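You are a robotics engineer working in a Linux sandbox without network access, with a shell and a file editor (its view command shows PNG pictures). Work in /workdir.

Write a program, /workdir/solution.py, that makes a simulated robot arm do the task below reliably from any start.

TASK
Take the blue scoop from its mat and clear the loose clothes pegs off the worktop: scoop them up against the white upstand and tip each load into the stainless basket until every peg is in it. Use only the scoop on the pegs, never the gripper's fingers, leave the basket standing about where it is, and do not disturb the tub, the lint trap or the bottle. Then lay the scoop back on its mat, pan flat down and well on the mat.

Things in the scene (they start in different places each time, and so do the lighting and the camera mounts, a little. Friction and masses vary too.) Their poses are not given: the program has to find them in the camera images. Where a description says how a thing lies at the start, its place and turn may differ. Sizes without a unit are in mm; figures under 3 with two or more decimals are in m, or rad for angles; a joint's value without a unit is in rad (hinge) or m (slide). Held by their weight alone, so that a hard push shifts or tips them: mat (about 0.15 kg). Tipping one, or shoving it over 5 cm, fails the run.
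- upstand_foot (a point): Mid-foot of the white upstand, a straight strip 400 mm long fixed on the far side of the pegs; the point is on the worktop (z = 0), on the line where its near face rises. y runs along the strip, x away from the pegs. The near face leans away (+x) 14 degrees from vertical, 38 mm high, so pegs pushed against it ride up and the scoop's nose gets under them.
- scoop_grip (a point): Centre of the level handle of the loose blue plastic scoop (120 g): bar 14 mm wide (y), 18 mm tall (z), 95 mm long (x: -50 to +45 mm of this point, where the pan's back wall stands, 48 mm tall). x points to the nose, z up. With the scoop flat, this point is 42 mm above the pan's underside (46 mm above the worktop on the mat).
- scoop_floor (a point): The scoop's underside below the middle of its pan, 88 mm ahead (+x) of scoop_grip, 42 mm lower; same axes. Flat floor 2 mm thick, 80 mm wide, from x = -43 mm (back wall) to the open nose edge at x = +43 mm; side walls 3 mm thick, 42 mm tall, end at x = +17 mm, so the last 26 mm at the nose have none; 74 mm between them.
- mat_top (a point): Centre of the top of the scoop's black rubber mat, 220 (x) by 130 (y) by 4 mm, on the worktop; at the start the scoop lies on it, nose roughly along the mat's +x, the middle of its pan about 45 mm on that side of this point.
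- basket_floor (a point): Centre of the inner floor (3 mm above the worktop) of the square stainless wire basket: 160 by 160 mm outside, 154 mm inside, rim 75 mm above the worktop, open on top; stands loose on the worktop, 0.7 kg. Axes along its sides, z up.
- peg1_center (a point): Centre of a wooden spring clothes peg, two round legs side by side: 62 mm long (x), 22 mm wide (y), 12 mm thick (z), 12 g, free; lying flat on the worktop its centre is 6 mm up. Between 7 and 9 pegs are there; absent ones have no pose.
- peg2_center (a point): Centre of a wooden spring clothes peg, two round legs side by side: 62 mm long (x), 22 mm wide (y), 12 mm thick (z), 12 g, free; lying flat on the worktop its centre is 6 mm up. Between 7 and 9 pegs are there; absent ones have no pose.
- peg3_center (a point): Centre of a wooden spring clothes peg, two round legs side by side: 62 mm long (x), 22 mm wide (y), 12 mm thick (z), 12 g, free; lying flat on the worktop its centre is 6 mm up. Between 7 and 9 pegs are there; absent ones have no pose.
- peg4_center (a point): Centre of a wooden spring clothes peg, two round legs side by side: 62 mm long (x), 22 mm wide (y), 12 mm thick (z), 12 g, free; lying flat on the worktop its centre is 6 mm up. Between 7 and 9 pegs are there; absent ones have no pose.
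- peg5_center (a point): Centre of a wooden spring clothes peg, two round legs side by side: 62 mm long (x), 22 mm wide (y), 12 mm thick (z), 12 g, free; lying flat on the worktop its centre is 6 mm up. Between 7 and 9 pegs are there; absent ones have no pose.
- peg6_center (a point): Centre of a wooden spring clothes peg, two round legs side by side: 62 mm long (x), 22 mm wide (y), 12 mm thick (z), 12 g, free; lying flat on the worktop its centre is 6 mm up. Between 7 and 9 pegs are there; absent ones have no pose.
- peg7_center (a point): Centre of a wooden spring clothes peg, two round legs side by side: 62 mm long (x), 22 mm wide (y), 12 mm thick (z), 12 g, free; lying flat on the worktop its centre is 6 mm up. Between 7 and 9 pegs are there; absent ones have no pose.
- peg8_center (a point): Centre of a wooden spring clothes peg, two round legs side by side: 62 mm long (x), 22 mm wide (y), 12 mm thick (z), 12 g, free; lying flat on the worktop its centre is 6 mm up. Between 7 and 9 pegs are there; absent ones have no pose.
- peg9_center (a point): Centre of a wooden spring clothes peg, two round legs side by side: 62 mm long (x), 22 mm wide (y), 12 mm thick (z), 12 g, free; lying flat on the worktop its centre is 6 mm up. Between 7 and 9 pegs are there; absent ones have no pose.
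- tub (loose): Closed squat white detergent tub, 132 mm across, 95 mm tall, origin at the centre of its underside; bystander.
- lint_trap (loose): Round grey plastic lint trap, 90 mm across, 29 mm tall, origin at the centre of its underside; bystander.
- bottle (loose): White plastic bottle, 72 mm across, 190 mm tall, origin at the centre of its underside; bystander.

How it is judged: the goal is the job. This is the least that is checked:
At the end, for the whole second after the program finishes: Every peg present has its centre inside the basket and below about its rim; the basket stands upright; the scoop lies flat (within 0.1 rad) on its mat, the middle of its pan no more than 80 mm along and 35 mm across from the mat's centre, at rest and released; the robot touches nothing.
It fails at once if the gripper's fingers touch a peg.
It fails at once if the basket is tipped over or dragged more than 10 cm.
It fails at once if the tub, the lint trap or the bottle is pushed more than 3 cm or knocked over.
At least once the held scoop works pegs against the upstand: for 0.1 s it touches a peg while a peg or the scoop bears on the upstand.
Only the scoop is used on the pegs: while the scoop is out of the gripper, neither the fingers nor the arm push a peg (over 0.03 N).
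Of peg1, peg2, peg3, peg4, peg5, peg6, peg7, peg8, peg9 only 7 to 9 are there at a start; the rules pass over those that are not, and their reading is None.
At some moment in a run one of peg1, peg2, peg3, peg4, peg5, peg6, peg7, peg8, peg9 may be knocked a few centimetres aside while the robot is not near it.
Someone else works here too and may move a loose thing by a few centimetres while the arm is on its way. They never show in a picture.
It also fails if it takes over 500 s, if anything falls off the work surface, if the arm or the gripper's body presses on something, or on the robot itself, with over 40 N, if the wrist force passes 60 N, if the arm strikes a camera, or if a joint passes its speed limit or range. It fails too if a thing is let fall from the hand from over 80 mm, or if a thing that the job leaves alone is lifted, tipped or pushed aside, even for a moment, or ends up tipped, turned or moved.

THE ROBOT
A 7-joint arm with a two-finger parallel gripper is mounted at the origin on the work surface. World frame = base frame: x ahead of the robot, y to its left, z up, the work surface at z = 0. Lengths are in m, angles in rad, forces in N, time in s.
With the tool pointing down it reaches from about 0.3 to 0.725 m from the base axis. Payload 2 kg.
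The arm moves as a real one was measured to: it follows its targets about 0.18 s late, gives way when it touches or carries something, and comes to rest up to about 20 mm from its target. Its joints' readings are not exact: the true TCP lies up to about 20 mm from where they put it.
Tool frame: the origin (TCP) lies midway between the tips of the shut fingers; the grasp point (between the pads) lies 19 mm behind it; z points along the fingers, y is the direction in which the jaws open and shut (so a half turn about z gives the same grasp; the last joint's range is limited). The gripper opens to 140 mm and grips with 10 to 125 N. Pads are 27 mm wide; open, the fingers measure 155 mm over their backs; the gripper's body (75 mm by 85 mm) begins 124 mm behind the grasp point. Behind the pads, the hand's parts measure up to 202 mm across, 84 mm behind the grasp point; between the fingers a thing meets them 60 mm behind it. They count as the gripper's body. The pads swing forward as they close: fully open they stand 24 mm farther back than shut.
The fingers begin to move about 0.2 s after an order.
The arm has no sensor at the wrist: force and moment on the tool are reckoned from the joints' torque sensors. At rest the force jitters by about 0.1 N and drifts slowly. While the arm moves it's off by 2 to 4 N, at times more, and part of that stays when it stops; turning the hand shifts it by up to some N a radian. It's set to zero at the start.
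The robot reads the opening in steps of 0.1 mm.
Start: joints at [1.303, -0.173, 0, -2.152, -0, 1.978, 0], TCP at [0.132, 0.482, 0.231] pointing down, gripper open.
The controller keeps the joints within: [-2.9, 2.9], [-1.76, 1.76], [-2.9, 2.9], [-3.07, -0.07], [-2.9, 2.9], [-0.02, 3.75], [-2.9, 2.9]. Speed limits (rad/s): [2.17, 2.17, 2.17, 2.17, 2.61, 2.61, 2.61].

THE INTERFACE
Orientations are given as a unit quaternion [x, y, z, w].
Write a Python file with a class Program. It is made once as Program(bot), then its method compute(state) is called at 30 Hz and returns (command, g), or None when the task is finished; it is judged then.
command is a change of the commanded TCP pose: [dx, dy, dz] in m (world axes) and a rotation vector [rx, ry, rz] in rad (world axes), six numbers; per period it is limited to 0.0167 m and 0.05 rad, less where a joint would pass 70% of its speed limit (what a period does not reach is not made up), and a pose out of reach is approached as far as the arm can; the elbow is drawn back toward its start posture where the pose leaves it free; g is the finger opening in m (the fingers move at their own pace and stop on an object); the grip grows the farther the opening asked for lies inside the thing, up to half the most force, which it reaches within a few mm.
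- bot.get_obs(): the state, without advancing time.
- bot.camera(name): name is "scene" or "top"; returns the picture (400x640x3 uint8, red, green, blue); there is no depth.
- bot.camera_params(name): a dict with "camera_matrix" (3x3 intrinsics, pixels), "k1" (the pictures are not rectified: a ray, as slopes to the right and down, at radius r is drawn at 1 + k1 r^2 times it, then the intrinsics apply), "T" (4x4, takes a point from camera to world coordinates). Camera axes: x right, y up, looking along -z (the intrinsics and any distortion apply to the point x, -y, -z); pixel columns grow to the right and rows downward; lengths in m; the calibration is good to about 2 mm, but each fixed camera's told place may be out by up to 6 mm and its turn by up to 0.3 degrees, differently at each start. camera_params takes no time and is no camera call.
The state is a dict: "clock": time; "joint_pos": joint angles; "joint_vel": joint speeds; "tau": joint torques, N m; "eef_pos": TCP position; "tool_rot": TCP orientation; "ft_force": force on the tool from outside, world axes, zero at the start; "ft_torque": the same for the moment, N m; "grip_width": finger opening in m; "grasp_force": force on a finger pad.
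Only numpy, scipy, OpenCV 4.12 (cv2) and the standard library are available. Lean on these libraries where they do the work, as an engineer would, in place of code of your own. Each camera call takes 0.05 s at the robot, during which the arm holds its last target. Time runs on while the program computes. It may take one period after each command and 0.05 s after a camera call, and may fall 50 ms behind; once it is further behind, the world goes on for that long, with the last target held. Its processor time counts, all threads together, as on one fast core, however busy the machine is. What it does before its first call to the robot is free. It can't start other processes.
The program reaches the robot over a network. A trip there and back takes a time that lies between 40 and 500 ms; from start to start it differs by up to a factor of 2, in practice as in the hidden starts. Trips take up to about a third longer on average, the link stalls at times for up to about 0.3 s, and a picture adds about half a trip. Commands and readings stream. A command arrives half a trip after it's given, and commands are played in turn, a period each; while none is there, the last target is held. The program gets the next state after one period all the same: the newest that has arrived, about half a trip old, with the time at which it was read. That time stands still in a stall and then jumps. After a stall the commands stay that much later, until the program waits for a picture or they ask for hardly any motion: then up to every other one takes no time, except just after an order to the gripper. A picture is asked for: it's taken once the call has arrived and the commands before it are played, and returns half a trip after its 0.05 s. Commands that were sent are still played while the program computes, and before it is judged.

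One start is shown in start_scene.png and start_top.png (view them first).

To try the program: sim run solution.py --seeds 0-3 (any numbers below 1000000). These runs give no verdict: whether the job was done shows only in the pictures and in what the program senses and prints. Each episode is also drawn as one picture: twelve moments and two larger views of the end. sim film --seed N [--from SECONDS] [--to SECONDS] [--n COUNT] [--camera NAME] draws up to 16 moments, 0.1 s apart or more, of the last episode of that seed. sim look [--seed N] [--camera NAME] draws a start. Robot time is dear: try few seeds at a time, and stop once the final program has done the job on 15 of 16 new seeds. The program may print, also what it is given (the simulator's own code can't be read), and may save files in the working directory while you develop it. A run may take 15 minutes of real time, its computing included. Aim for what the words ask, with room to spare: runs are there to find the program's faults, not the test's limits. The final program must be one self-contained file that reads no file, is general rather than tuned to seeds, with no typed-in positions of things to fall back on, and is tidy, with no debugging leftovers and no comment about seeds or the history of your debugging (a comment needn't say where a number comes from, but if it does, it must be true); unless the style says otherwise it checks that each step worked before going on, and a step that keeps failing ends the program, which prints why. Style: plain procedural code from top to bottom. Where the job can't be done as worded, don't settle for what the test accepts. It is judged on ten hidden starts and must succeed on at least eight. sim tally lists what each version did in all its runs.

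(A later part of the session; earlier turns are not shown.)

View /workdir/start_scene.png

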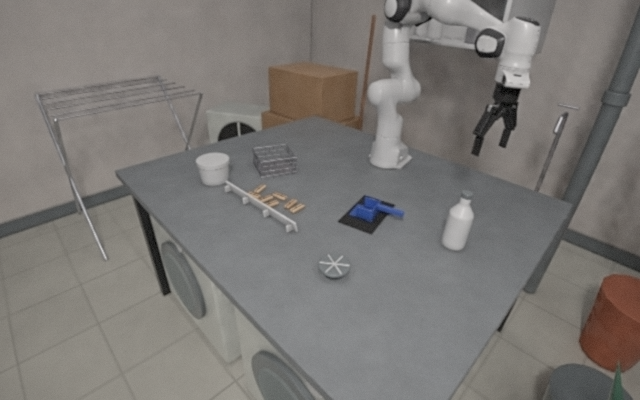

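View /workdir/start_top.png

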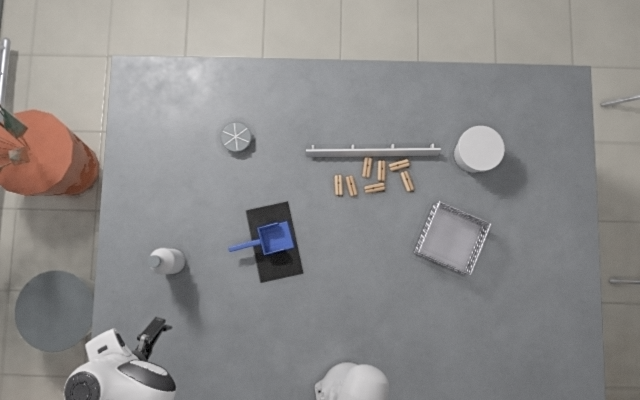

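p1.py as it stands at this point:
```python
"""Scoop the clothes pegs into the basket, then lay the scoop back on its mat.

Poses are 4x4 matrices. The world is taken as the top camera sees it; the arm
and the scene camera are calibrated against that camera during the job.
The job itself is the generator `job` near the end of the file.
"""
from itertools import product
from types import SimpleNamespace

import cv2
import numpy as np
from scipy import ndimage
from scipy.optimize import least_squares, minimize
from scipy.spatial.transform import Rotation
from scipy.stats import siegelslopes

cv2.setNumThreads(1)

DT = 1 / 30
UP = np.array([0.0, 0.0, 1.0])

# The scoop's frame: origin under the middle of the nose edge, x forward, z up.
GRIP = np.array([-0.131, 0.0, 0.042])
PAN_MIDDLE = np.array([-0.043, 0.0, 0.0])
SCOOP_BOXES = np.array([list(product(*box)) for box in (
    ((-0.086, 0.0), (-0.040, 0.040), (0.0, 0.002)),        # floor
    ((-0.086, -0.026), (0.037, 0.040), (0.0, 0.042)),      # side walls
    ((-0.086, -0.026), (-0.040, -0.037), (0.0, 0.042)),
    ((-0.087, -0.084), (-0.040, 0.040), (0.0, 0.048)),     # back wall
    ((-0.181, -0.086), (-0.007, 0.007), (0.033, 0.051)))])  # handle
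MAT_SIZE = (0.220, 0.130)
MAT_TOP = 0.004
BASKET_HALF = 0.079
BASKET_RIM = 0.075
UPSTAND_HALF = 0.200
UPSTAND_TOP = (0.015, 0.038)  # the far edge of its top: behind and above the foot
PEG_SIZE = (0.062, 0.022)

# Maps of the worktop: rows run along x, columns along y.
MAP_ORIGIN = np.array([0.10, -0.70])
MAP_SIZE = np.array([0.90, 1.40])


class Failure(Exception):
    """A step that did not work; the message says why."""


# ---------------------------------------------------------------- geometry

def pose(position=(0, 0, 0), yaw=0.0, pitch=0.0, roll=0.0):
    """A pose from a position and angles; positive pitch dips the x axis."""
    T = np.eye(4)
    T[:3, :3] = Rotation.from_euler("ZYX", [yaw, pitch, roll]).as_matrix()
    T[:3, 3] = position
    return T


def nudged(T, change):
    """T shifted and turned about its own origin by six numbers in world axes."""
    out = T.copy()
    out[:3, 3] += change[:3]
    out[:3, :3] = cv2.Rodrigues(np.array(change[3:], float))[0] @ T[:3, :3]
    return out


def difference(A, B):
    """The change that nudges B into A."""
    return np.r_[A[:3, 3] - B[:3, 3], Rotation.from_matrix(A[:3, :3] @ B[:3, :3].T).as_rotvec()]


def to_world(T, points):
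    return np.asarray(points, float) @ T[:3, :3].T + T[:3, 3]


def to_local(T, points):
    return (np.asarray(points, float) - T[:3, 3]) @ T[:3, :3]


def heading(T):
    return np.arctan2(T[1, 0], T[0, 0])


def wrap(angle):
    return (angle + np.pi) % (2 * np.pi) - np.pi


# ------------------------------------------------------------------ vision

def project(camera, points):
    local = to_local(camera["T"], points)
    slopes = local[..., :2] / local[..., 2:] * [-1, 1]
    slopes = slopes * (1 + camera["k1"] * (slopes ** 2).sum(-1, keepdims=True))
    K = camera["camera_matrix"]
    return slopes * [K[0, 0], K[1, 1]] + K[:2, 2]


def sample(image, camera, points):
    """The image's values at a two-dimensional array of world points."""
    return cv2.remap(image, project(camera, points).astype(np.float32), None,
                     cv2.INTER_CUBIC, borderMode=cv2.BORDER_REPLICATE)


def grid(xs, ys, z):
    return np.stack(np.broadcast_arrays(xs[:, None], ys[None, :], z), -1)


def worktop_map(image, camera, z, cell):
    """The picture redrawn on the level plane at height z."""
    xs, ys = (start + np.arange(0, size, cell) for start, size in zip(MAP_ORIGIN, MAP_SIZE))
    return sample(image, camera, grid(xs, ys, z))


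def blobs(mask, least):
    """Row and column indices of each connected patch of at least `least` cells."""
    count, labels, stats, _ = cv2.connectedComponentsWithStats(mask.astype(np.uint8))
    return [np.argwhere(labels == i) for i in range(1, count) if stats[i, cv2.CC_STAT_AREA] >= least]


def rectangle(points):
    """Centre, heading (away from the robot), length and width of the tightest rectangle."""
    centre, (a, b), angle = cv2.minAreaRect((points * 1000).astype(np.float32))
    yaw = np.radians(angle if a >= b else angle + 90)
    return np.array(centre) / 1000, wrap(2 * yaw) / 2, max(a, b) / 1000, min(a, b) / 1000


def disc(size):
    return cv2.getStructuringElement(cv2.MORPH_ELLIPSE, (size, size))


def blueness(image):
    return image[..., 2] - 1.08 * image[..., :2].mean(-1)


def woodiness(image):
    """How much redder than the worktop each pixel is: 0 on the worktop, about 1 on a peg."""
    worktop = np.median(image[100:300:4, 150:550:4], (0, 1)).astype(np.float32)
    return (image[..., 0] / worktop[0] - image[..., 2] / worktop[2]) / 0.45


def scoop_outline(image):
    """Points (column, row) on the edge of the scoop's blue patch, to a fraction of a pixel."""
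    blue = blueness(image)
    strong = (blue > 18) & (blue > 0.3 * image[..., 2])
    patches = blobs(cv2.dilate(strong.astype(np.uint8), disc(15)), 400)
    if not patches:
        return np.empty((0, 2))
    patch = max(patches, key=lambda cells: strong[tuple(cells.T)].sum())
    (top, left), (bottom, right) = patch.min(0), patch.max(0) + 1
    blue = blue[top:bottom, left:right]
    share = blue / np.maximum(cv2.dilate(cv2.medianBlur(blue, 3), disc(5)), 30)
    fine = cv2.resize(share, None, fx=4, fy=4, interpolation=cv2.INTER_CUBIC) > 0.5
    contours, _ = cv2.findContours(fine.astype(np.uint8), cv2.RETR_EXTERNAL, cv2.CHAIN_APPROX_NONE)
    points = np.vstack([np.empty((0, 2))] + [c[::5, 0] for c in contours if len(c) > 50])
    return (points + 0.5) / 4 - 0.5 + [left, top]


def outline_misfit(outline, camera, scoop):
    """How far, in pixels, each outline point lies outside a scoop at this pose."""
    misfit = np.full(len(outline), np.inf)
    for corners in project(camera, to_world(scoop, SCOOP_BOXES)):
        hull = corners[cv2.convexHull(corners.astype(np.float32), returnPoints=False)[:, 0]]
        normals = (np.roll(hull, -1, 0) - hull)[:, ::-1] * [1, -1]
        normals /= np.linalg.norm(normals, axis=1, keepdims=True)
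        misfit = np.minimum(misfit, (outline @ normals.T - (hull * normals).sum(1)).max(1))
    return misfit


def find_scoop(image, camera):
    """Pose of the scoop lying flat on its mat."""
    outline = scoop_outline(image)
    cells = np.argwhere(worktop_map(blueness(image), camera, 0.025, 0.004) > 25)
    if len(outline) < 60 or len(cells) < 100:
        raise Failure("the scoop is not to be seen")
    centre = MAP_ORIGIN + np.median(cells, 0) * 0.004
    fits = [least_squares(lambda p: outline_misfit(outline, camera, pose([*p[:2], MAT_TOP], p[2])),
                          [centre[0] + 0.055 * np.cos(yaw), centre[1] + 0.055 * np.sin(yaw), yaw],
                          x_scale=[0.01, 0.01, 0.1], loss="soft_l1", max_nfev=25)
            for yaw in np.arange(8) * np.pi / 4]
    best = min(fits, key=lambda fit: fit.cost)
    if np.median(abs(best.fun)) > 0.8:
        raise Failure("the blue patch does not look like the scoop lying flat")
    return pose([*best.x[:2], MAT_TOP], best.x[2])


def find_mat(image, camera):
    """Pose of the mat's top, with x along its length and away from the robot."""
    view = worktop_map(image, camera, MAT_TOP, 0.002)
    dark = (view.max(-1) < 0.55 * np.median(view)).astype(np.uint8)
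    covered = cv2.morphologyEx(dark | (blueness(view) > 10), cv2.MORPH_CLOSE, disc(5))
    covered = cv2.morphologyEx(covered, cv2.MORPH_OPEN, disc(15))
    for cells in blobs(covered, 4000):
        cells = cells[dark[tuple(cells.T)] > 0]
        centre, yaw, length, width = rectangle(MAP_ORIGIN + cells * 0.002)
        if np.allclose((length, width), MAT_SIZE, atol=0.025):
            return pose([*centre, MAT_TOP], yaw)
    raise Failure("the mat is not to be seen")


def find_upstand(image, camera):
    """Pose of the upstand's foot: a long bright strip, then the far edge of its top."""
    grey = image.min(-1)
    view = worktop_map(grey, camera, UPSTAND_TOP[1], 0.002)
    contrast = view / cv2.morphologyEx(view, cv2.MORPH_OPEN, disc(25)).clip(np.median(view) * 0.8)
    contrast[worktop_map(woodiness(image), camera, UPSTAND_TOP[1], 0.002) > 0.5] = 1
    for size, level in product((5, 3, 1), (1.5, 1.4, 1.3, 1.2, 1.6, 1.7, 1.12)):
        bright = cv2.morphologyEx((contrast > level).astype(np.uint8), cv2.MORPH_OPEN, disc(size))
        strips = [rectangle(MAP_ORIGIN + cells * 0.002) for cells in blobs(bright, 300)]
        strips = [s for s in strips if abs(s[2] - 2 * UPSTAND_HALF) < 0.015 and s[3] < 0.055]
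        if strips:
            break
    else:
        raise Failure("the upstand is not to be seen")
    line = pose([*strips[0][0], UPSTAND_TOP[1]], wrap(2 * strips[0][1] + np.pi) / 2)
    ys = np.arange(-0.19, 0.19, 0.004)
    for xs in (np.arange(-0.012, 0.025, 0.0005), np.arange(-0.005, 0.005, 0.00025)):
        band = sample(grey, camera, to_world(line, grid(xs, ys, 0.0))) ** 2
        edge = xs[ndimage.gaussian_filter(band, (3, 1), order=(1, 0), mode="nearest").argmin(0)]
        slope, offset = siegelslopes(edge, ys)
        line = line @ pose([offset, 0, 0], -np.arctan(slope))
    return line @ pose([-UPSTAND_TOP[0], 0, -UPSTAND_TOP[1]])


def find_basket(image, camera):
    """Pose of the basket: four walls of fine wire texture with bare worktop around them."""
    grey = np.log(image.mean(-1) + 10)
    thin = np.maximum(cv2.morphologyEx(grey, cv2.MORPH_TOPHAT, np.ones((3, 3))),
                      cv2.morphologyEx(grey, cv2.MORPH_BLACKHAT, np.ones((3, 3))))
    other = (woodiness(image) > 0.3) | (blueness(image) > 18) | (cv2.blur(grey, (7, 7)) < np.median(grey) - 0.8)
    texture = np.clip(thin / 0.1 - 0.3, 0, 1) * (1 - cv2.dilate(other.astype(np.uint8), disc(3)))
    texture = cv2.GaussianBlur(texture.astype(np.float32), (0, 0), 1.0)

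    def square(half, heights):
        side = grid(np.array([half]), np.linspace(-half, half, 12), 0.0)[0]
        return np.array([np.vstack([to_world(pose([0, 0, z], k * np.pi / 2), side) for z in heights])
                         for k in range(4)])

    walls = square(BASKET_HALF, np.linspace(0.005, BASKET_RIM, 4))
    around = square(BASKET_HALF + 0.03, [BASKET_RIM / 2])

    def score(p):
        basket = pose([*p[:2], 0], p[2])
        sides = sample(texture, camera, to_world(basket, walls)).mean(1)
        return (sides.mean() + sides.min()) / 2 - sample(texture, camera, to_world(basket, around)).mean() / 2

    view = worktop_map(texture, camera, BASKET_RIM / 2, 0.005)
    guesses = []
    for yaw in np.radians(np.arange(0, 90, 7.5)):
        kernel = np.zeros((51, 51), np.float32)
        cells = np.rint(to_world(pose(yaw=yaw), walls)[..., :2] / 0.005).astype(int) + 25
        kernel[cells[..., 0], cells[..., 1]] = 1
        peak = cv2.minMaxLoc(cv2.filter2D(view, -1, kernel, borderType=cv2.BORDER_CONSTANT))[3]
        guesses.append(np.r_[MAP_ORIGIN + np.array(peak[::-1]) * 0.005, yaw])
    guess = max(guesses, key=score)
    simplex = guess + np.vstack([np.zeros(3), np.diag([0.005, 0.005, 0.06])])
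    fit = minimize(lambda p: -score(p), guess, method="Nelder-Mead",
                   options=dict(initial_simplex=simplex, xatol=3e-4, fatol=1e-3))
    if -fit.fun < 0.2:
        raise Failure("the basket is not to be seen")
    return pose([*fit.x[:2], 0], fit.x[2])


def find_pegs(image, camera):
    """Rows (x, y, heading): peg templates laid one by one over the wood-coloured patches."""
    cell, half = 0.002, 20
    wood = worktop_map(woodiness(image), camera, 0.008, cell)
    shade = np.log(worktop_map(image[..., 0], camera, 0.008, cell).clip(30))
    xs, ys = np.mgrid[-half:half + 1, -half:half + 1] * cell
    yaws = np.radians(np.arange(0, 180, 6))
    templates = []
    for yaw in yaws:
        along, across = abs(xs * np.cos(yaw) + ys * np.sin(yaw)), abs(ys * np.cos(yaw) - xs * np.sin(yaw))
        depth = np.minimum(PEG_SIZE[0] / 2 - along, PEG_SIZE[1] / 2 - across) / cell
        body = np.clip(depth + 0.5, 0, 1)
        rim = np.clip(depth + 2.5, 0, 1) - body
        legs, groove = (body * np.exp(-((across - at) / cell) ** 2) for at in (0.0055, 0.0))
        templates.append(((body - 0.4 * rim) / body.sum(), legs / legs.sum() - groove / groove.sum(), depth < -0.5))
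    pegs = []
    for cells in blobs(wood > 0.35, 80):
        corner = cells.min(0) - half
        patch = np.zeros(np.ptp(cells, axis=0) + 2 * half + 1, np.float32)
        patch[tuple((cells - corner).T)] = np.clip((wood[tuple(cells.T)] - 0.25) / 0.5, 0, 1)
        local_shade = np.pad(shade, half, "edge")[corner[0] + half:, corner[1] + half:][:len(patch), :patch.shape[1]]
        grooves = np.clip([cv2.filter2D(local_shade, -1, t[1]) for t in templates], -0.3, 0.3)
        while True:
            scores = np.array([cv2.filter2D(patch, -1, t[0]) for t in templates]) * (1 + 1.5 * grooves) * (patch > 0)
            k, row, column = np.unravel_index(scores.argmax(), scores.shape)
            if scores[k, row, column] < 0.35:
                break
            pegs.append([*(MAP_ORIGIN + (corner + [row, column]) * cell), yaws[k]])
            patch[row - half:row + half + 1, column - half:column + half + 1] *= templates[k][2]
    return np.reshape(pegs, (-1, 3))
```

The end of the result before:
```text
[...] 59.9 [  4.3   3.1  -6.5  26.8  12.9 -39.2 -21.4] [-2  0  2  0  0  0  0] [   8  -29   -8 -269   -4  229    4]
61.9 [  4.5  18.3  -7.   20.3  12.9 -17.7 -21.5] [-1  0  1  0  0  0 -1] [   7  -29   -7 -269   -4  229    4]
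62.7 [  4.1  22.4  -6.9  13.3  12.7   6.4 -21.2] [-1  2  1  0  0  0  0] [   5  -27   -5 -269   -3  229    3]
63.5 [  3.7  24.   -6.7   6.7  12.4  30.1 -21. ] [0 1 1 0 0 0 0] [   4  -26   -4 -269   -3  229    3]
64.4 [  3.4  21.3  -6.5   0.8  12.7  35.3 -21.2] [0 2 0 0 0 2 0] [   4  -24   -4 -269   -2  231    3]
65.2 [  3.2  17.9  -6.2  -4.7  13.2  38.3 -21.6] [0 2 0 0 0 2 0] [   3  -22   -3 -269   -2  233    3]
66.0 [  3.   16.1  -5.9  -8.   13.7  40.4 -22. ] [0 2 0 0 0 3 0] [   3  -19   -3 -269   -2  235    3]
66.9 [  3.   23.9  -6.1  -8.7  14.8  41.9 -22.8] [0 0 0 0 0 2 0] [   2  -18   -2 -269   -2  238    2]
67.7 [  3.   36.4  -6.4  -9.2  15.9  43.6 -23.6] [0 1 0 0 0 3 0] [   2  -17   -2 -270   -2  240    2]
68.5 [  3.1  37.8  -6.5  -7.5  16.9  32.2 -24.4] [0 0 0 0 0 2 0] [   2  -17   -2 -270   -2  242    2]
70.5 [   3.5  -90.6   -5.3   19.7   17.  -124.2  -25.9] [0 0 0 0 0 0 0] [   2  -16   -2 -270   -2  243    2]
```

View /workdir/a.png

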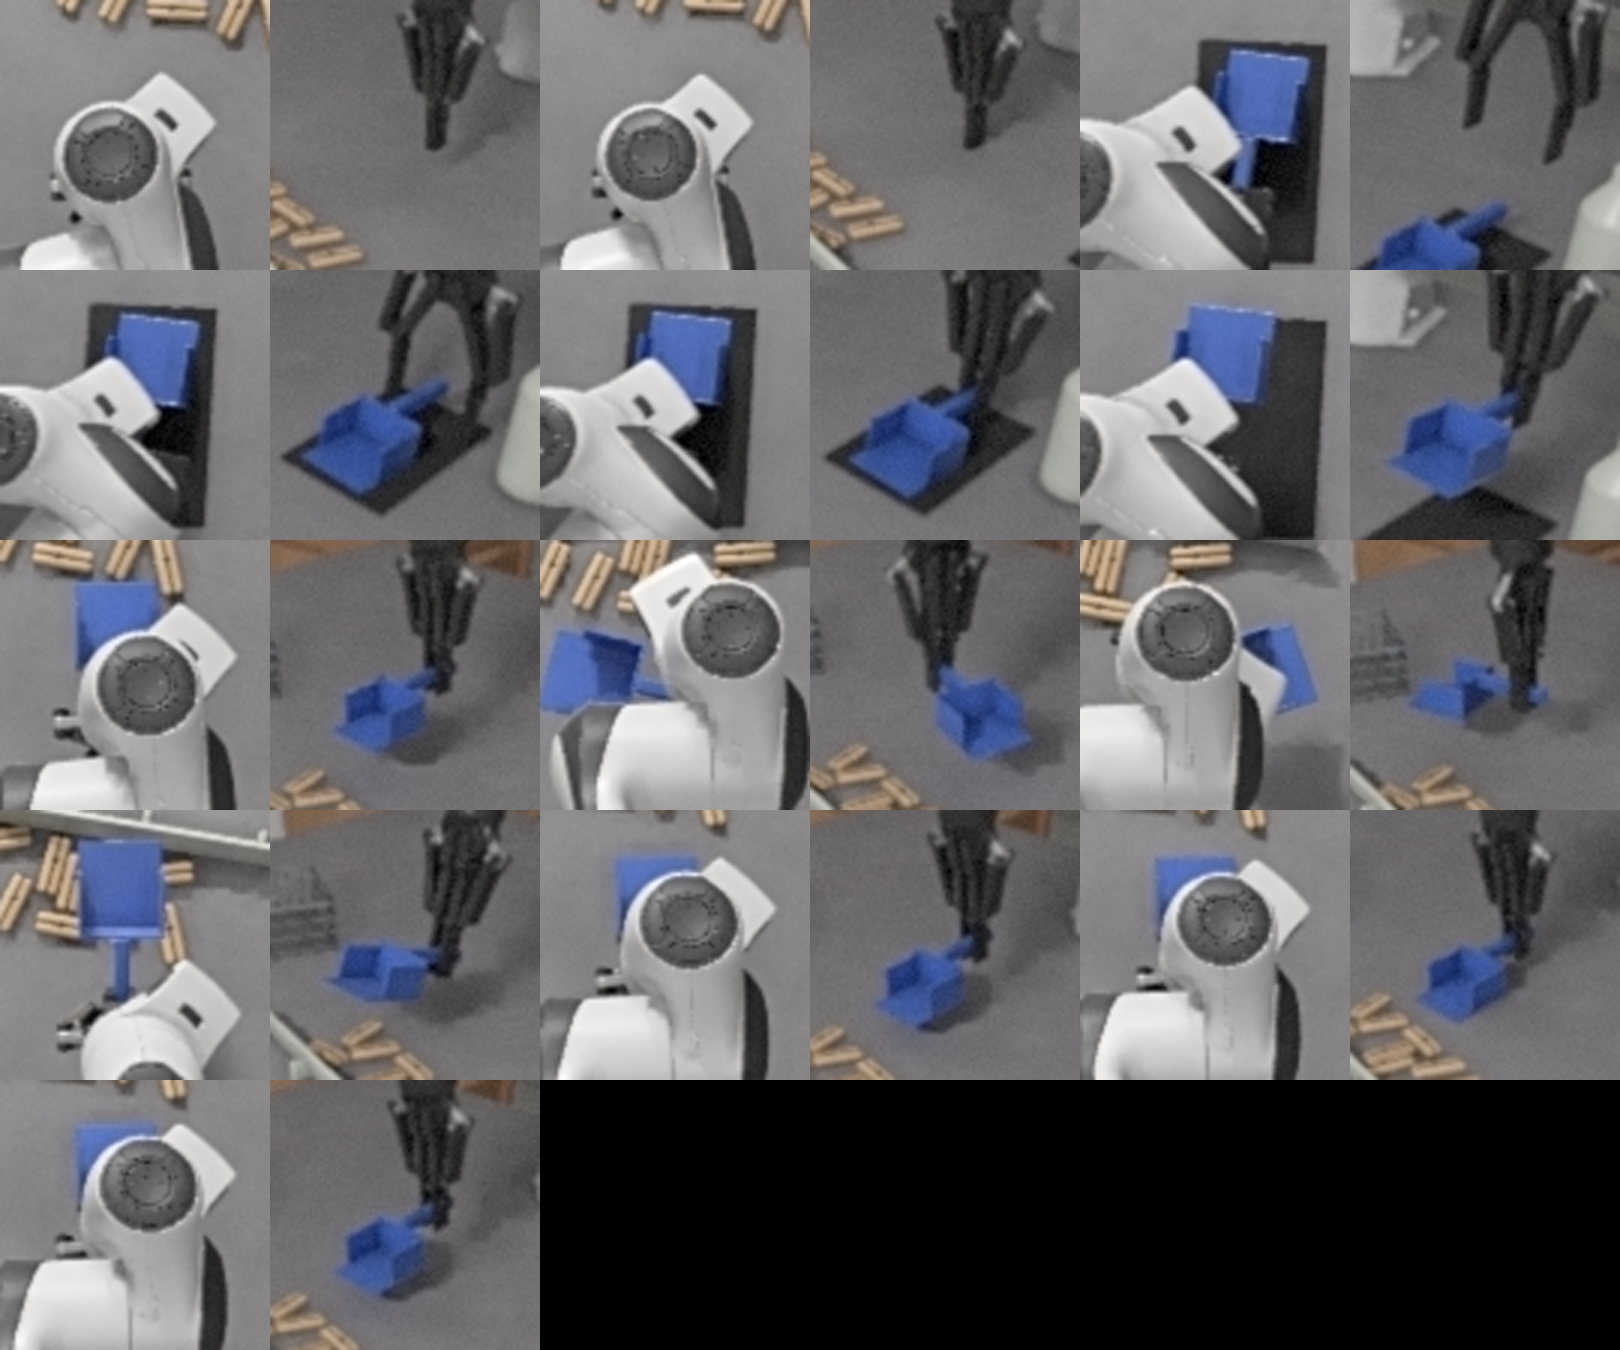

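```bash
cd /workdir; cat > p2.py <<'E'

# -------------------------------------------------------------- kinematics
# The hand's frame is the tool's, turned over so that z is up when the fingers point down.

LINKS = [pose([a, 0, 0], roll=np.radians(twist)) @ pose([0, 0, d]) for a, d, twist in (
    (0, 0.333, 0), (0, 0, -90), (0, 0.316, 90), (0.0825, 0, 90),
    (-0.0825, 0.384, -90), (0, 0, 90), (0.088, 0, 90))]
HAND = pose([0, 0, 0.3509], roll=np.pi)
JOINT_LOW = np.array([-2.9, -1.76, -2.9, -3.07, -2.9, -0.02, -2.9])
JOINT_HIGH = np.array([2.9, 1.76, 2.9, -0.6, 2.9, 3.75, 2.9])  # the elbow stops short of straight
FINGERTIP = np.array(list(product((-0.0135, 0.0135), (-0.007, 0.007), [0.0])))


def joint_frames(joints):
    frames, T = [], np.eye(4)
    for link, c, s in zip(LINKS, np.cos(joints), np.sin(joints)):
        T = T @ link @ [[c, -s, 0, 0], [s, c, 0, 0], [0, 0, 1, 0], [0, 0, 0, 1]]
        frames.append(T)
    return np.array(frames)


def coordinates(hand):
    """Position, yaw, pitch and roll, the yaw unwound to suit the last joint's range."""
    yaw, pitch, roll = Rotation.from_matrix(hand[:3, :3]).as_euler("ZYX")
    bearing = np.arctan2(hand[1, 3], hand[0, 3])
    return np.r_[hand[:3, 3], bearing + wrap(yaw - bearing), pitch, roll]


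def joint_margin(hand):
    """The least room any joint has left with the hand at this pose; -1 if it is out of reach."""
    bearing = np.arctan2(hand[1, 3], hand[0, 3])
    joints = np.array([bearing, 0.2, 0, -2.1, 0, 2.3, wrap(bearing - heading(hand))])
    for _ in range(30):
        frames = joint_frames(joints)
        reached, axes = frames[-1] @ HAND, frames[:, :3, 2]
        error = difference(hand, reached)
        if abs(error).max() < 1e-3:
            return min((joints - JOINT_LOW).min(), (JOINT_HIGH - joints).min())
        jacobian = np.hstack([np.cross(axes, reached[:3, 3] - frames[:, :3, 3]), axes]).T
        jacobian[:, 2] = 0  # the controller keeps the elbow upright
        step = np.linalg.lstsq(jacobian, error, rcond=1e-3)[0]
        joints += step / max(1, abs(step).max() / 0.3)
    return -1.0


# ------------------------------------------------------------- calibration
# One vector of corrections with its covariance, refined by every sighting and touch.

JOINTS, BASE, SCENE, GRASP = slice(0, 7), slice(7, 13), slice(13, 19), slice(19, 25)
GRASP_SPREAD = np.array([0.008, 0.001, 0.003, 0.01, 0.02, 0.01])
SLIP_SPREAD = np.array([0.0007, 0.0003, 0.0005, 0.003, 0.015, 0.003])
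PRIOR_SPREAD = np.r_[[0.01] * 7, 0.007, 0.007, 0.002, 0.002, 0.002, 0.004,
                     [0.008] * 3, [0.005] * 3, GRASP_SPREAD]


def hand_pose(joints, fix):
    return nudged(np.eye(4), fix[BASE]) @ joint_frames(joints + fix[JOINTS])[-1] @ HAND


def scoop_in_hand(rig, fix):
    return nudged(np.eye(4), fix[GRASP]) @ rig.grasp


def scoop_pose(rig, fix):
    return hand_pose(rig.state["joint_pos"], fix) @ scoop_in_hand(rig, fix)


def hand_for(rig, scoop):
    return scoop @ np.linalg.inv(scoop_in_hand(rig, rig.fix))


def scene_camera(rig, fix):
    return dict(rig.scene, T=nudged(rig.scene["T"], fix[SCENE]))


def calibrate(rig, *stages):
    """Fold in a measurement: residual functions in standard deviations, from coarse to fine."""
    root = np.linalg.cholesky(rig.covariance)
    step = np.zeros(len(root))
    for residual in stages:
        fit = least_squares(lambda s: np.r_[s, residual(rig.fix + root @ s)], step, ftol=1e-3, max_nfev=10)
        step = fit.x
    rig.fix = rig.fix + root @ step
    rig.covariance = root @ np.linalg.inv(fit.jac.T @ fit.jac) @ root.T


def sighting_residual(rig, outlines, scoop, fix, tolerance):
    """Misfit in both cameras. Points well inside the model count little: they are edges of what hides it."""
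    misfit = np.r_[outline_misfit(outlines[0], rig.top, scoop),
                   outline_misfit(outlines[1], scene_camera(rig, fix), scoop)]
    return 0.6 * misfit / (1 + (misfit / tolerance) ** 2) ** np.where(misfit < 0, 0.5, 0.3)


def calibrate_on_scoop(rig, scoop_at):
    """Refine the calibration on the scoop, whose pose is scoop_at(fix); return the top picture."""
    images = picture(rig, "top"), picture(rig, "scene")
    outlines = [scoop_outline(image) for image in images]
    calibrate(rig, *(lambda fix, tolerance=tolerance: sighting_residual(rig, outlines, scoop_at(fix), fix, tolerance)
                     for tolerance in (2.5, 0.7)))
    if agreement(rig, outlines, scoop_at(rig.fix)) < 0.35:
        raise Failure("the scoop is not where it should be")
    return images[0]


def agreement(rig, outlines, scoop):
    """The share of the outline points that lie on the outline of a scoop at this pose."""
    close = abs(sighting_residual(rig, outlines, scoop, rig.fix, np.inf)) < 0.6
    return close.sum() / max(len(close), 60)


def calibrate_on_fingertips(rig, background):
    """The shut fingers rest on the worktop: that gives their height, the scene camera the rest."""
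    ratio = picture(rig, "scene").mean(-1) / background.mean(-1).clip(10)
    joints = rig.state["joint_pos"]
    tip, above = project(scene_camera(rig, rig.fix), to_world(hand_pose(joints, rig.fix), [[0, 0, 0], 0.04 * UP]))
    down = (tip - above) / np.linalg.norm(tip - above)
    across = np.array([down[1], -down[0]])
    window = cv2.resize(cv2.getRectSubPix(ratio / np.median(ratio), (41, 41), tuple(tip)), None, fx=4, fy=4)
    patches = blobs(window < 0.62, 400)
    if not patches:
        raise Failure("the fingertips are not to be seen")
    pixels = (max(patches, key=len)[:, ::-1] + 0.5) / 4 - 20.5 + tip
    end = (pixels @ down).max()
    middle = (pixels[pixels @ down > end - 7] @ across).mean()

    def residual(fix):
        hand = hand_pose(joints, fix)
        corners = project(scene_camera(rig, fix), to_world(hand, FINGERTIP))
        return [((corners @ down).max() - end) / 0.7, ((corners @ across).mean() - middle) / 0.4, hand[2, 3] / 0.001]

    if np.abs(residual(rig.fix)[:2]).max() > 30:
        raise Failure("the fingertips are not where they should be")
    calibrate(rig, residual)


# ------------------------------------------------------------------ motion
# These generators yield one command a period.

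ALL_AXES = np.eye(6)
NO_AXES = np.zeros((6, 6))
LEVERS = np.array([1, 1, 1, 0.15, 0.15, 0.15])  # weighs angles against lengths
TRIM_LIMIT = np.array([0.03, 0.03, 0.03, 0.09, 0.09, 0.09])


def picture(rig, name):
    image = rig.bot.camera(name).astype(np.float32)
    rig.state = rig.bot.get_obs()
    return image


def force(rig):
    return np.mean(rig.forces[-4:], 0)


def track(rig, target, axes):
    """One period. Friction holds the arm off its path; a slow trim along `axes` takes that out."""
    rig.target = target
    rig.trail = (rig.trail + [target])[-int((rig.lag + 0.2) / DT):]
    hand = hand_pose(rig.state["joint_pos"], rig.fix)
    trail = np.array(rig.trail)
    errors = np.hstack([trail[:, :3, 3] - hand[:3, 3],
                        Rotation.from_matrix(trail[:, :3, :3] @ hand[:3, :3].T).as_rotvec()])
    error = errors[np.linalg.norm(errors * LEVERS, axis=1).argmin()]
    if rig.state["clock"] > rig.last_clock:
        rig.trim = np.clip(rig.trim + axes @ error * DT * 0.6 / rig.lag, -TRIM_LIMIT, TRIM_LIMIT)
        rig.forces = rig.forces[-9:] + [rig.state["ft_force"]]
        rig.last_clock = rig.state["clock"]
    if np.linalg.norm(force(rig)) > 45:
        raise Failure("the hand has run into something")
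    reading_error = difference(joint_frames(rig.state["joint_pos"])[-1] @ HAND, hand)
    command = difference(nudged(target, reading_error + rig.trim), rig.commanded)
    command /= max(1, np.linalg.norm(command[:3]) / 0.012, np.linalg.norm(command[3:]) / 0.04)
    rig.commanded = nudged(rig.commanded, command)
    yield command


def hold(rig, seconds, axes=ALL_AXES):
    for _ in range(int(seconds / DT)):
        yield from track(rig, rig.target, axes)


def move(rig, waypoints, speed=0.22, turn=0.8, axes=ALL_AXES, until=None):
    """Take the hand through the waypoints, corners rounded. True if `until` cut the move short."""
    knots = np.array([coordinates(hand) for hand in [rig.target, *waypoints]])
    legs = np.diff(knots, axis=0)
    seconds = np.maximum(np.linalg.norm(legs[:, :3], axis=1) / speed, np.linalg.norm(legs[:, 3:], axis=1) / turn)
    times = np.r_[0, np.cumsum(seconds + 1e-6)]
    ticks = np.arange(-0.3, times[-1] + 0.35, DT)
    path = np.column_stack([np.interp(ticks, times, column) for column in knots.T])
    for point in ndimage.gaussian_filter1d(path, 4, axis=0, mode="nearest", radius=9):
        if until and until():
            return True
        yield from track(rig, pose(point[:3], *point[3:]), axes)
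    return False


def carry(rig, scoops, **options):
    """Like `move`, for poses of the held scoop."""
    return (yield from move(rig, [hand_for(rig, scoop) for scoop in scoops], **options))


def settle(rig, tolerance=0.002):
    """Wait until the hand has arrived."""
    yield from hold(rig, rig.lag)
    for _ in range(20):
        error = abs(difference(rig.target, hand_pose(rig.state["joint_pos"], rig.fix)) * LEVERS).max()
        if error < tolerance:
            return
        yield from hold(rig, 0.11)
    if error > 0.012:
        raise Failure("the arm does not reach its target")


def raised(T, height):
    return pose(height * UP) @ T


def at_height(T, height):
    return raised(T, height - T[2, 3])


def press_down(rig, depth, newtons):
    """Go down by `depth`, then in small steps until something bears the hand with this force."""
    free = force(rig)[2]
    for step in [depth] + [0.004] * 6:
        yield from move(rig, [raised(rig.target, -step)], speed=0.025, axes=NO_AXES)
        yield from hold(rig, rig.lag, NO_AXES)
        if force(rig)[2] - free > newtons:
            return
    raise Failure("the scoop does not touch down")


def set_gripper(rig, width):
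    rig.opening = width
    yield from hold(rig, rig.lag + 0.9, NO_AXES)

E
cat > p3.py <<'E'

# ------------------------------------------- taking and returning the scoop

TRAVEL_HEIGHT = 0.25    # of the hand; the scoop then clears the bottle
OPENING = 0.055
HAND_ON_HANDLE = pose(GRIP + [0.005, 0, -0.019])


def touch_spot(rig, image, scoop, upstand):
    """A bare place on the worktop, as near as may be to the scoop."""
    view = cv2.GaussianBlur(np.log(worktop_map(image, rig.top, 0.0, 0.004).clip(10)), (0, 0), 1)
    edges = cv2.morphologyEx(view, cv2.MORPH_GRADIENT, disc(3)).max(-1) > 0.13
    room = ndimage.distance_transform_edt(~edges) * 0.004
    spots = MAP_ORIGIN + np.argwhere(room > 0.08) * 0.004
    reach = np.linalg.norm(spots, axis=1)
    local = to_local(upstand, np.c_[spots, 0 * reach])
    spots = spots[(reach > 0.36) & (reach < 0.6) & (local[:, 0] < -0.18) & (abs(local[:, 1]) < UPSTAND_HALF)]
    if not len(spots):
        raise Failure("there is no bare place to touch the worktop")
    return spots[np.linalg.norm(spots - to_world(scoop, GRIP)[:2], axis=1).argmin()]


def calibrate_arm(rig, spot):
    """Touch the worktop with the shut fingers and see where they really are."""
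    background = picture(rig, "scene")
    hand = pose([*spot, 0.03], np.arctan2(spot[1], spot[0]))
    rig.opening = 0.0
    yield from move(rig, [at_height(rig.target, TRAVEL_HEIGHT), at_height(hand, TRAVEL_HEIGHT), hand])
    yield from settle(rig, 0.004)
    free = force(rig)[2]
    if not (yield from move(rig, [at_height(hand, -0.04)], speed=0.008, axes=NO_AXES,
                            until=lambda: force(rig)[2] - free > 5)):
        raise Failure("the fingers do not find the worktop")
    yield from hold(rig, rig.lag, NO_AXES)
    calibrate_on_fingertips(rig, background)
    rig.target = hand_pose(rig.state["joint_pos"], rig.fix)
    yield from move(rig, [at_height(hand, 0.1)], axes=NO_AXES)


def look_again_at_scoop(rig, scoop):
    """Pose of the lying scoop, which the hand may partly hide and someone may have shifted."""
    outlines = [scoop_outline(picture(rig, name)) for name in ("top", "scene")]
    found = []
    for shift in ((0, 0), (0.03, 0), (-0.03, 0), (0, 0.03), (0, -0.03)):
        guess = np.r_[scoop[:2, 3] + shift, heading(scoop)]
        for tolerance in (4.0, 0.7):
            guess = least_squares(
                lambda p: sighting_residual(rig, outlines, pose([*p[:2], MAT_TOP], p[2]), rig.fix, tolerance),
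                guess, x_scale=[0.01, 0.01, 0.1], max_nfev=15).x
        found.append(pose([*guess[:2], MAT_TOP], guess[2]))
    scoop = max(found, key=lambda T: agreement(rig, outlines, T))
    if agreement(rig, outlines, scoop) < 0.5:
        raise Failure("the scoop is not seen lying flat")
    return scoop


def grasp_scoop(rig, scoop, hand_on_scoop):
    """Take the lying scoop by its handle and lift it a little."""
    for _ in range(5):
        rig.opening = OPENING
        yield from move(rig, [at_height(rig.target, 0.1), at_height(scoop @ hand_on_scoop, 0.1),
                              at_height(scoop @ hand_on_scoop, 0.075)], turn=1.0)
        yield from settle(rig)
        expected, scoop = scoop, look_again_at_scoop(rig, scoop)
        if abs(difference(scoop, expected) * LEVERS).max() > 0.008:
            continue
        free = force(rig)[2]
        if (yield from move(rig, [scoop @ hand_on_scoop], speed=0.04, until=lambda: force(rig)[2] - free > 8)):
            continue
        yield from settle(rig, 0.0015)
        expected, scoop = scoop, look_again_at_scoop(rig, scoop)
        if abs(difference(scoop, expected) * LEVERS).max() > 0.012:
            continue
        yield from set_gripper(rig, 0.0)
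        if 0.008 < rig.state["grip_width"] < 0.018 and rig.state["grasp_force"] > 20:
            break
        yield from set_gripper(rig, OPENING)
    else:
        raise Failure("the handle cannot be grasped")
    # The pads centre and square the handle; they leave its pitch as it was.
    lying = np.linalg.inv(hand_pose(rig.state["joint_pos"], rig.fix)) @ scoop @ hand_on_scoop
    rig.grasp = np.linalg.inv(hand_on_scoop)
    rig.fix[GRASP] = difference(lying, np.eye(4)) * [1, 0, 1, 0, 1, 0]
    rig.covariance[GRASP, :] = rig.covariance[:, GRASP] = 0
    rig.covariance[GRASP, GRASP] = np.diag(GRASP_SPREAD ** 2)
    yield from move(rig, [raised(rig.target, 0.04)], speed=0.08)
    yield from settle(rig, 0.004)
    look_at_held_scoop(rig)


def look_at_held_scoop(rig):
    """Check and refine how the scoop sits in the hand; return the top picture."""
    rig.covariance[GRASP, GRASP] += np.diag(SLIP_SPREAD ** 2)
    return calibrate_on_scoop(rig, lambda fix: scoop_pose(rig, fix))


def set_scoop_down(rig, scoop):
    """Lower the scoop onto the mat, let go and lift the hand clear; return where it lies."""
    yield from carry(rig, [raised(scoop, 0.012)], speed=0.12)
    yield from settle(rig)
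    yield from press_down(rig, 0.016, 3.0)
    yield from set_gripper(rig, OPENING)
    if rig.state["grip_width"] < OPENING - 0.01:
        raise Failure("the gripper does not open")
    yield from move(rig, [at_height(rig.target, 0.12)], speed=0.08)
    yield from settle(rig, 0.005)
    return look_again_at_scoop(rig, scoop)


def take_scoop(rig, scoop, upstand):
    """Pick the scoop up. One that points at the robot, beyond the wrist's range, is turned on its mat first."""
    if joint_margin(scoop @ HAND_ON_HANDLE) < 0.12:
        pan = to_world(scoop, PAN_MIDDLE)
        bearing = np.arctan2(pan[1], pan[0])
        turned = min((pose(pan, bearing + turn) @ pose(-PAN_MIDDLE) for turn in (-2.3, 2.3)),
                     key=lambda T: abs(to_local(upstand, to_world(T, GRIP))[1]))
        yield from grasp_scoop(rig, scoop, HAND_ON_HANDLE @ pose(yaw=np.pi))
        yield from carry(rig, [raised(turned, 0.04)])
        scoop = yield from set_scoop_down(rig, turned)
    yield from grasp_scoop(rig, scoop, HAND_ON_HANDLE)


def return_scoop(rig, mat):
    """Lay the scoop along the middle of its mat and check that it lies there."""
    on_mat = pose([0.03, 0, 0] - PAN_MIDDLE)
    yield from move(rig, [at_height(rig.target, TRAVEL_HEIGHT), at_height(hand_for(rig, mat @ on_mat), TRAVEL_HEIGHT),
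                          hand_for(rig, raised(mat @ on_mat, 0.05))])
    yield from settle(rig, 0.003)
    look_at_held_scoop(rig)
    scoop = yield from set_scoop_down(rig, mat @ on_mat)
    along, across, _ = to_local(mat, to_world(scoop, PAN_MIDDLE))
    if abs(along) > 0.065 or abs(across) > 0.025:
        raise Failure("the scoop does not lie well on its mat")


# ---------------------------------------------------- scooping and tipping

DIG_PITCH = 0.12
CARRY_PITCH = -0.3
POUR_PITCH = 0.95


def plan_lane(pegs, upstand, tried):
    """Where along the upstand to scoop, and how far in front of it to set the nose down."""
    x, y, _ = to_local(upstand, np.c_[pegs[:, :2], np.zeros(len(pegs))]).T
    along, across = (abs(f(pegs[:, 2] - heading(upstand))) for f in (np.cos, np.sin))
    half_x, half_y = 0.026 * along + 0.005 * across + 0.006, 0.026 * across + 0.005 * along + 0.006
    lanes = np.arange(-0.17, 0.171, 0.002)
    offset = abs(y - lanes[:, None])
    caught = expit((0.040 - offset - half_y) / 0.004)
    missed = expit((offset - half_y - 0.038) / 0.003)
    score = (caught - (1 - caught - missed) * (0.4 + 0.6 * along) - 2 * caught * offset).sum(1)
    score -= 3 * (1 - caught.max(1))
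    for lane in tried:
        score -= np.exp(-((lanes - lane) / 0.008) ** 2)
    lane = lanes[score.argmax()]
    return lane, (x - half_x)[abs(y - lane) - half_y < 0.055].min() - 0.018


def scoop_up(rig, upstand, lane, start):
    """Slide the scoop along a lane to the upstand and lift it nose first up the face."""
    def at(x, z, pitch, side=0.0):
        return upstand @ pose([x, lane + side, z], pitch=pitch)

    def gap():
        return -to_local(upstand, scoop_pose(rig, rig.fix)[:3, 3])[0]

    def push():
        return (free - force(rig)) @ forward

    def slide(distance, speed, side=0.0):
        yield from move(rig, [pose(distance * forward + side * sideways) @ rig.target], speed=speed, axes=steering,
                        until=lambda: distance > 0 and push() > 14)

    forward, sideways = upstand[:3, 0], upstand[:3, 1]
    steering = block_diag(np.outer(sideways, sideways), np.outer(UP, UP))
    yield from carry(rig, [at(start, 0.11, DIG_PITCH), at(start, 0.025, DIG_PITCH)])
    yield from settle(rig, 0.003)
    look_at_held_scoop(rig)
    yield from carry(rig, [at(start, 0.012, DIG_PITCH)], speed=0.04)
    yield from settle(rig)
    free = force(rig)
    yield from press_down(rig, 0.019, 2.0)
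    calibrate(rig, lambda fix: [scoop_pose(rig, fix)[2, 3] / 0.0015])
    note('down', force(rig) - free)
    yield from slide(max(gap() - 0.07, 0), 0.05)
    yield from slide(-to_local(upstand, (rig.target @ scoop_in_hand(rig, rig.fix))[:3, 3])[0] + 0.012, 0.03)
    for attempt in range(4):
        yield from hold(rig, rig.lag, steering)
        note('pushed', gap(), push(), force(rig) - free)
        if gap() < 0.003 and push() > 6:
            break
        if push() > 12:
            yield from slide(-0.015, 0.04, 0.008 * (-1) ** attempt)
            yield from hold(rig, rig.lag, steering)
            yield from slide(gap() + 0.015, 0.03)
        else:
            yield from slide(max(gap(), 0) + 0.005, 0.02)
    x = -gap() + 0.004
    yield from carry(rig, [at(x, 0.002, 0.02), at(x + 0.006, 0.028, -0.2), at(x - 0.005, 0.06, CARRY_PITCH)],
                     speed=0.04, turn=0.25, axes=steering)
    yield from carry(rig, [at(-0.02, 0.08, CARRY_PITCH)], speed=0.06)
    yield from settle(rig, 0.004)


def pour_poses(basket, yaw):
    """Poses of the scoop from arriving over the basket to tipped with its nose below the rim."""
    over = pose(basket[:3, 3], yaw)
    return [over @ pose([x, 0, z], pitch=pitch) for x, z, pitch in (
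        (0.0, 0.15, CARRY_PITCH), (-0.005, 0.09, 0.2), (-0.015, 0.073, 0.55), (-0.02, 0.07, POUR_PITCH))]


def plan_pour(rig, basket, upstand):
    """The heading for tipping: the handle trails toward the pegs' side, and the joints have room."""
    away = basket[:2, 3] - to_world(upstand, [-0.25, 0, 0])[:2]
    for turn in sorted(np.arange(-1.5, 1.51, 0.15), key=abs):
        yaw = np.arctan2(away[1], away[0]) + turn
        if all(joint_margin(hand_for(rig, scoop)) > 0.3 for scoop in pour_poses(basket, yaw)[::-1]):
            return yaw
    raise Failure("the basket is out of reach")


def tip_out(rig, basket, upstand):
    yaw = plan_pour(rig, basket, upstand)
    poses = pour_poses(basket, yaw)
    yield from carry(rig, [at_height(scoop_pose(rig, rig.fix), 0.15), poses[0]], speed=0.16, turn=0.6)
    yield from settle(rig, 0.004)
    look_at_held_scoop(rig)
    yield from carry(rig, poses, speed=0.12, turn=0.5)
    yield from hold(rig, rig.lag + 0.5)
    image = picture(rig, "top")
    yield from carry(rig, [raised(poses[-1], 0.05), at_height(poses[1], 0.13)])
    return image


def loose_pegs(pegs, basket):
    local = to_local(basket, np.c_[pegs[:, :2], np.zeros(len(pegs))])
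    return pegs[abs(local[:, :2]).max(1) > BASKET_HALF + 0.004]


def job(rig):
    started = rig.state["clock"]
    image = sum(picture(rig, "top") for _ in range(3)) / 3
    rig.lag = np.clip(0.25 + 0.75 * (rig.state["clock"] - started) / 3, 0.35, 1.1)
    scoop, mat = find_scoop(image, rig.top), find_mat(image, rig.top)
    upstand, basket = find_upstand(image, rig.top), find_basket(image, rig.top)
    note('lag', rig.lag, upstand[:2, 3], basket[:2, 3])
    calibrate_on_scoop(rig, lambda fix: scoop)
    yield from calibrate_arm(rig, touch_spot(rig, image, scoop, upstand))
    yield from take_scoop(rig, scoop, upstand)
    yield from move(rig, [at_height(rig.target, TRAVEL_HEIGHT)])
    image = picture(rig, "top")
    yield from carry(rig, [upstand @ pose([-0.08, 0, 0.22]), upstand @ pose([-0.02, 0, 0.08], pitch=CARRY_PITCH)])
    yield from settle(rig, 0.004)
    look_at_held_scoop(rig)
    for _ in range(8):
        pegs = loose_pegs(find_pegs(image, rig.top), basket)
        if not len(pegs):
            break
        lane, start = plan_lane(pegs, upstand, [])
        note('PEGS', len(pegs), lane, start)
        yield from scoop_up(rig, upstand, lane, start)
        look_at_held_scoop(rig)
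        image = yield from tip_out(rig, basket, upstand)
    yield from return_scoop(rig, mat)


class Program:
    """Steps the job once a period."""

    def __init__(self, bot):
        state = bot.get_obs()
        fix = np.zeros(len(PRIOR_SPREAD))
        hand = hand_pose(state["joint_pos"], fix)
        self.rig = SimpleNamespace(
            bot=bot, state=state, top=bot.camera_params("top"), scene=bot.camera_params("scene"),
            fix=fix, covariance=np.diag(PRIOR_SPREAD ** 2), grasp=np.eye(4),
            target=hand, commanded=hand, trail=[], trim=np.zeros(6), opening=state["grip_width"],
            forces=[np.zeros(3)], last_clock=-1.0, lag=0.5)
        self.steps = job(self.rig)

    def compute(self, state):
        self.rig.state = state
        try:
            return next(self.steps), self.rig.opening
        except StopIteration:
            return None
        except Failure as failure:
            print(f"Stopped: {failure}.")
            return None
E
cat > dev.py <<'E'

import pickle, traceback, sys
np.set_printoptions(precision=3,suppress=True,linewidth=220)
_D=dict(pics=[],log=[],notes=[]);_R=[None]
def note(*a):
    _D['notes'].append((_R[0].state['clock'],a))
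    print('%.1f'%_R[0].state['clock'],*[round(float(x),4) if isinstance(x,float) else x for x in a])
_pic=picture
def picture(rig,name):
    im=_pic(rig,name)
    f=sys._getframe(1);names=[]
    while f: names.append(f.f_code.co_name);f=f.f_back
    _D['pics'].append(dict(name=name,im=im.astype('u1'),st=rig.state,scoop=scoop_pose(rig,rig.fix),by=names[:5],fix=rig.fix.copy()));return im
_cal=calibrate
def calibrate(rig,*s):
    a=scoop_pose(rig,rig.fix);_cal(rig,*s);d=difference(scoop_pose(rig,rig.fix),a)*1000
    if abs(d*LEVERS).max()>VERB: note('  cal',np.round(d,1),'grasp',np.round(rig.fix[GRASP]*1000,1))
_pl=plan_lane
def plan_lane(pegs,upstand,*a):
    r=_pl(pegs,upstand,*a);_D.setdefault('plans',[]).append((_R[0].state['clock'],pegs,upstand,r));return r
VERB=0
_P=Program
class Program(_P):
    def compute(s,st):
        r=_R[0]=s.rig
        try: o=_P.compute(s,st)
        except Exception: print(traceback.format_exc());o=None
        _D['log'].append((st,r.target,r.trim,r.fix.copy(),r.grasp))
        if o is None or len(_D['log'])%1500==0:
            _D['top']=r.top;_D['scene']=r.scene
            nm='data/r_%d.pkl'%(int(abs(r.top['T'][:3,3]).sum()*1e7)%100000)
            if o is None or len(_D['log'])==1500: print(nm)
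            if o is None: pickle.dump(_D,open(nm,'wb'))
        return o
E
python3 - <<'E'
s=open('p1.py').read()
s=s.replace("from scipy.optimize","from scipy.linalg import block_diag\nfrom scipy.optimize").replace("from scipy.stats","from scipy.special import expit\nfrom scipy.stats")
s=s.replace("    return misfit\n","    return misfit - 0.45  # the colour bleeds a little past the edge\n")
open('p1.py','w').write(s)
E
cat > mk.sh <<'E'
cat p1.py p2.py p3.py dev.py > exp.py; cat p1.py p2.py p3.py | grep -v '^ *note(' > solution.py
E
sh mk.sh; time sim run exp.py --seeds 1
```

```text
seed 1: ran (246.71 s, 5.95 s of it while the program computed)
  peaks (forces smoothed over 0.04 s; joint_speed as a share of its limit): {'wrist_N': 13.85, 'joint_speed': 0.66}; upsets: ['peg5 knocked at 44.2 s']
  printed:
    1.5 lag 0.6146 [0.665 0.043] [ 0.454 -0.37 ]
    13.7   cal [-20.   15.9  -4.9  -6.   10.9  23.1] grasp [0. 0. 0. 0. 0. 0.]
    31.0   cal [-0.  -4.2 -0.9 -2.9  3.4 -7.3] grasp [ 1.2 -0.3 -0.2 -0.6  6.  -1.9]
    38.9   cal [-4.  -3.  -1.1  1.3 -1.  -9.7] grasp [-1.5 -0.2 -0.6  0.4  5.8 -0.9]
    38.9 PEGS 9 -0.002 -0.134
    44.1   cal [-0.6  1.1 -0.1  2.1  2.2  0.2] grasp [-1.9 -0.1 -0.7  0.9  5.2  0.7]
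    51.3   cal [  0.8   0.2   2.9  -2.4 -17.   -0.3] grasp [ -1.7  -0.1  -0.1   0.9 -12.5   1.5]
    51.3 down [-0.196  0.083  4.506]
    57.2 pushed -0.0006 9.2764 [-8.579  4.451  7.578]
    62.9   cal [ 0.2 -0.3 -0.2  1.6  0.5 -1.4] grasp [ -1.7  -0.1  -0.2   1.7 -11.6   0.6]
    data/r_29331.pkl
    68.0   cal [ 0.6 -0.2 -0.3  1.3 -0.8  0.1] grasp [ -1.8   0.1  -0.2   1.6 -10.4   0.3]
    74.9 PEGS 6 -0.088 -0.1362
    81.5   cal [-0.3  0.3 -0.6  1.4  4.7  0.9] grasp [-1.8  0.1 -0.3  1.8 -6.1  1.1]
    86.7   cal [ 0.2  0.1  0.8 -0.7 -4.8  0.3] grasp [ -1.7   0.2  -0.1   1.8 -11.2   1.5]
    86.7 down [-2.005  0.271  3.684]
    92.8 pushed -0.0015 5.4138 [-5.087  2.188  7.08 ]
    94.3 pushed -0.0016 6.9695 [-6.793  1.575  8.748]
    100.1   cal [ 0.3 -0.8  0.1  1.6 -0.7 -1.1] grasp [ -1.6  -0.1  -0.3   2.7 -10.2   0.4]
    106.1   cal [ 4.1  1.3 -0.8  2.3 -0.8  4.6] grasp [-3.6  0.3 -0.   2.6 -8.7  3.1]
    113.0 PEGS 4 -0.03 -0.0804
    119.8   cal [-0.2  0.2 -0.2  0.6  0.9  0.6] grasp [-3.7  0.4 -0.1  2.8 -7.8  3.5]
    126.6   cal [ 0.1  0.   0.2 -0.2 -1.   0.1] grasp [-3.7  0.4 -0.   2.8 -8.9  3.7]
    126.6 down [-2.339 -0.645  3.144]
    131.6 pushed -0.0025 8.4517 [-8.058  2.829  5.318]
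    139.1   cal [ 0.3 -0.7 -0.1  1.7 -0.8 -2.5] grasp [-3.6  0.1 -0.3  3.9 -9.6  1.4]
    145.0   cal [ 0.8  0.5 -0.3  2.1 -0.3 -0.1] grasp [-4.1  0.3 -0.1  3.9 -7.9  1.6]
    151.8 PEGS 3 0.08 -0.134
    159.0   cal [-0.2  0.1 -0.4  0.5  2.5  0.4] grasp [-4.1  0.3 -0.2  3.7 -5.4  1.9]
    164.7   cal [ 0.   0.   0.  -0.  -0.2  0. ] grasp [-4.1  0.3 -0.2  3.7 -5.6  1.9]
    164.7 down [-1.89  -1.067  4.632]
    170.7 pushed -0.0024 6.2528 [-6.17   1.029  8.479]
    176.6   cal [ 0.5 -0.3 -0.4  1.8  1.1 -0.5] grasp [-3.9  0.2 -0.4  5.6 -4.8  1.3]
    182.6   cal [ 0.  -0.2  0.1 -0.  -0.2 -0.2] grasp [-3.7  0.3 -0.4  5.8 -4.7  1. ]
    189.4 PEGS 1 0.146 -0.0539
    196.5   cal [-0.5  0.2 -0.1  0.5  2.5  0.7] grasp [-4.   0.3 -0.3  5.6 -2.5  1.5]
    201.8   cal [-0.1 -0.  -0.3  0.2  1.8 -0.2] grasp [-4.1  0.3 -0.3  5.5 -0.7  1.3]
    201.8 down [-4.741 -1.264  3.018]
    206.0 pushed -0.0023 8.9447 [-8.828  1.462  4.341]
    211.8   cal [ 1.  -0.6 -0.3  3.   1.2 -2.4] grasp [-3.5  0.3 -0.6  8.2  0.2 -0.5]
    217.9   cal [ 0.  -0.5 -0.1  3.  -0.5 -0.3] grasp [-3.3  0.4 -0.5  8.6  3.6 -1.2]
    233.3   cal [-1.1 -0.7 -1.4  0.1 12.5 -1.9] grasp [-3.4  0.1 -0.4  8.4 15.7 -4. ]
    data/r_29331.pkl
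seed 1 drawn, picture: /workdir/pics/film_14_1.png
1 run

real	5m8.180s
user	0m0.026s
sys	0m0.007s
```

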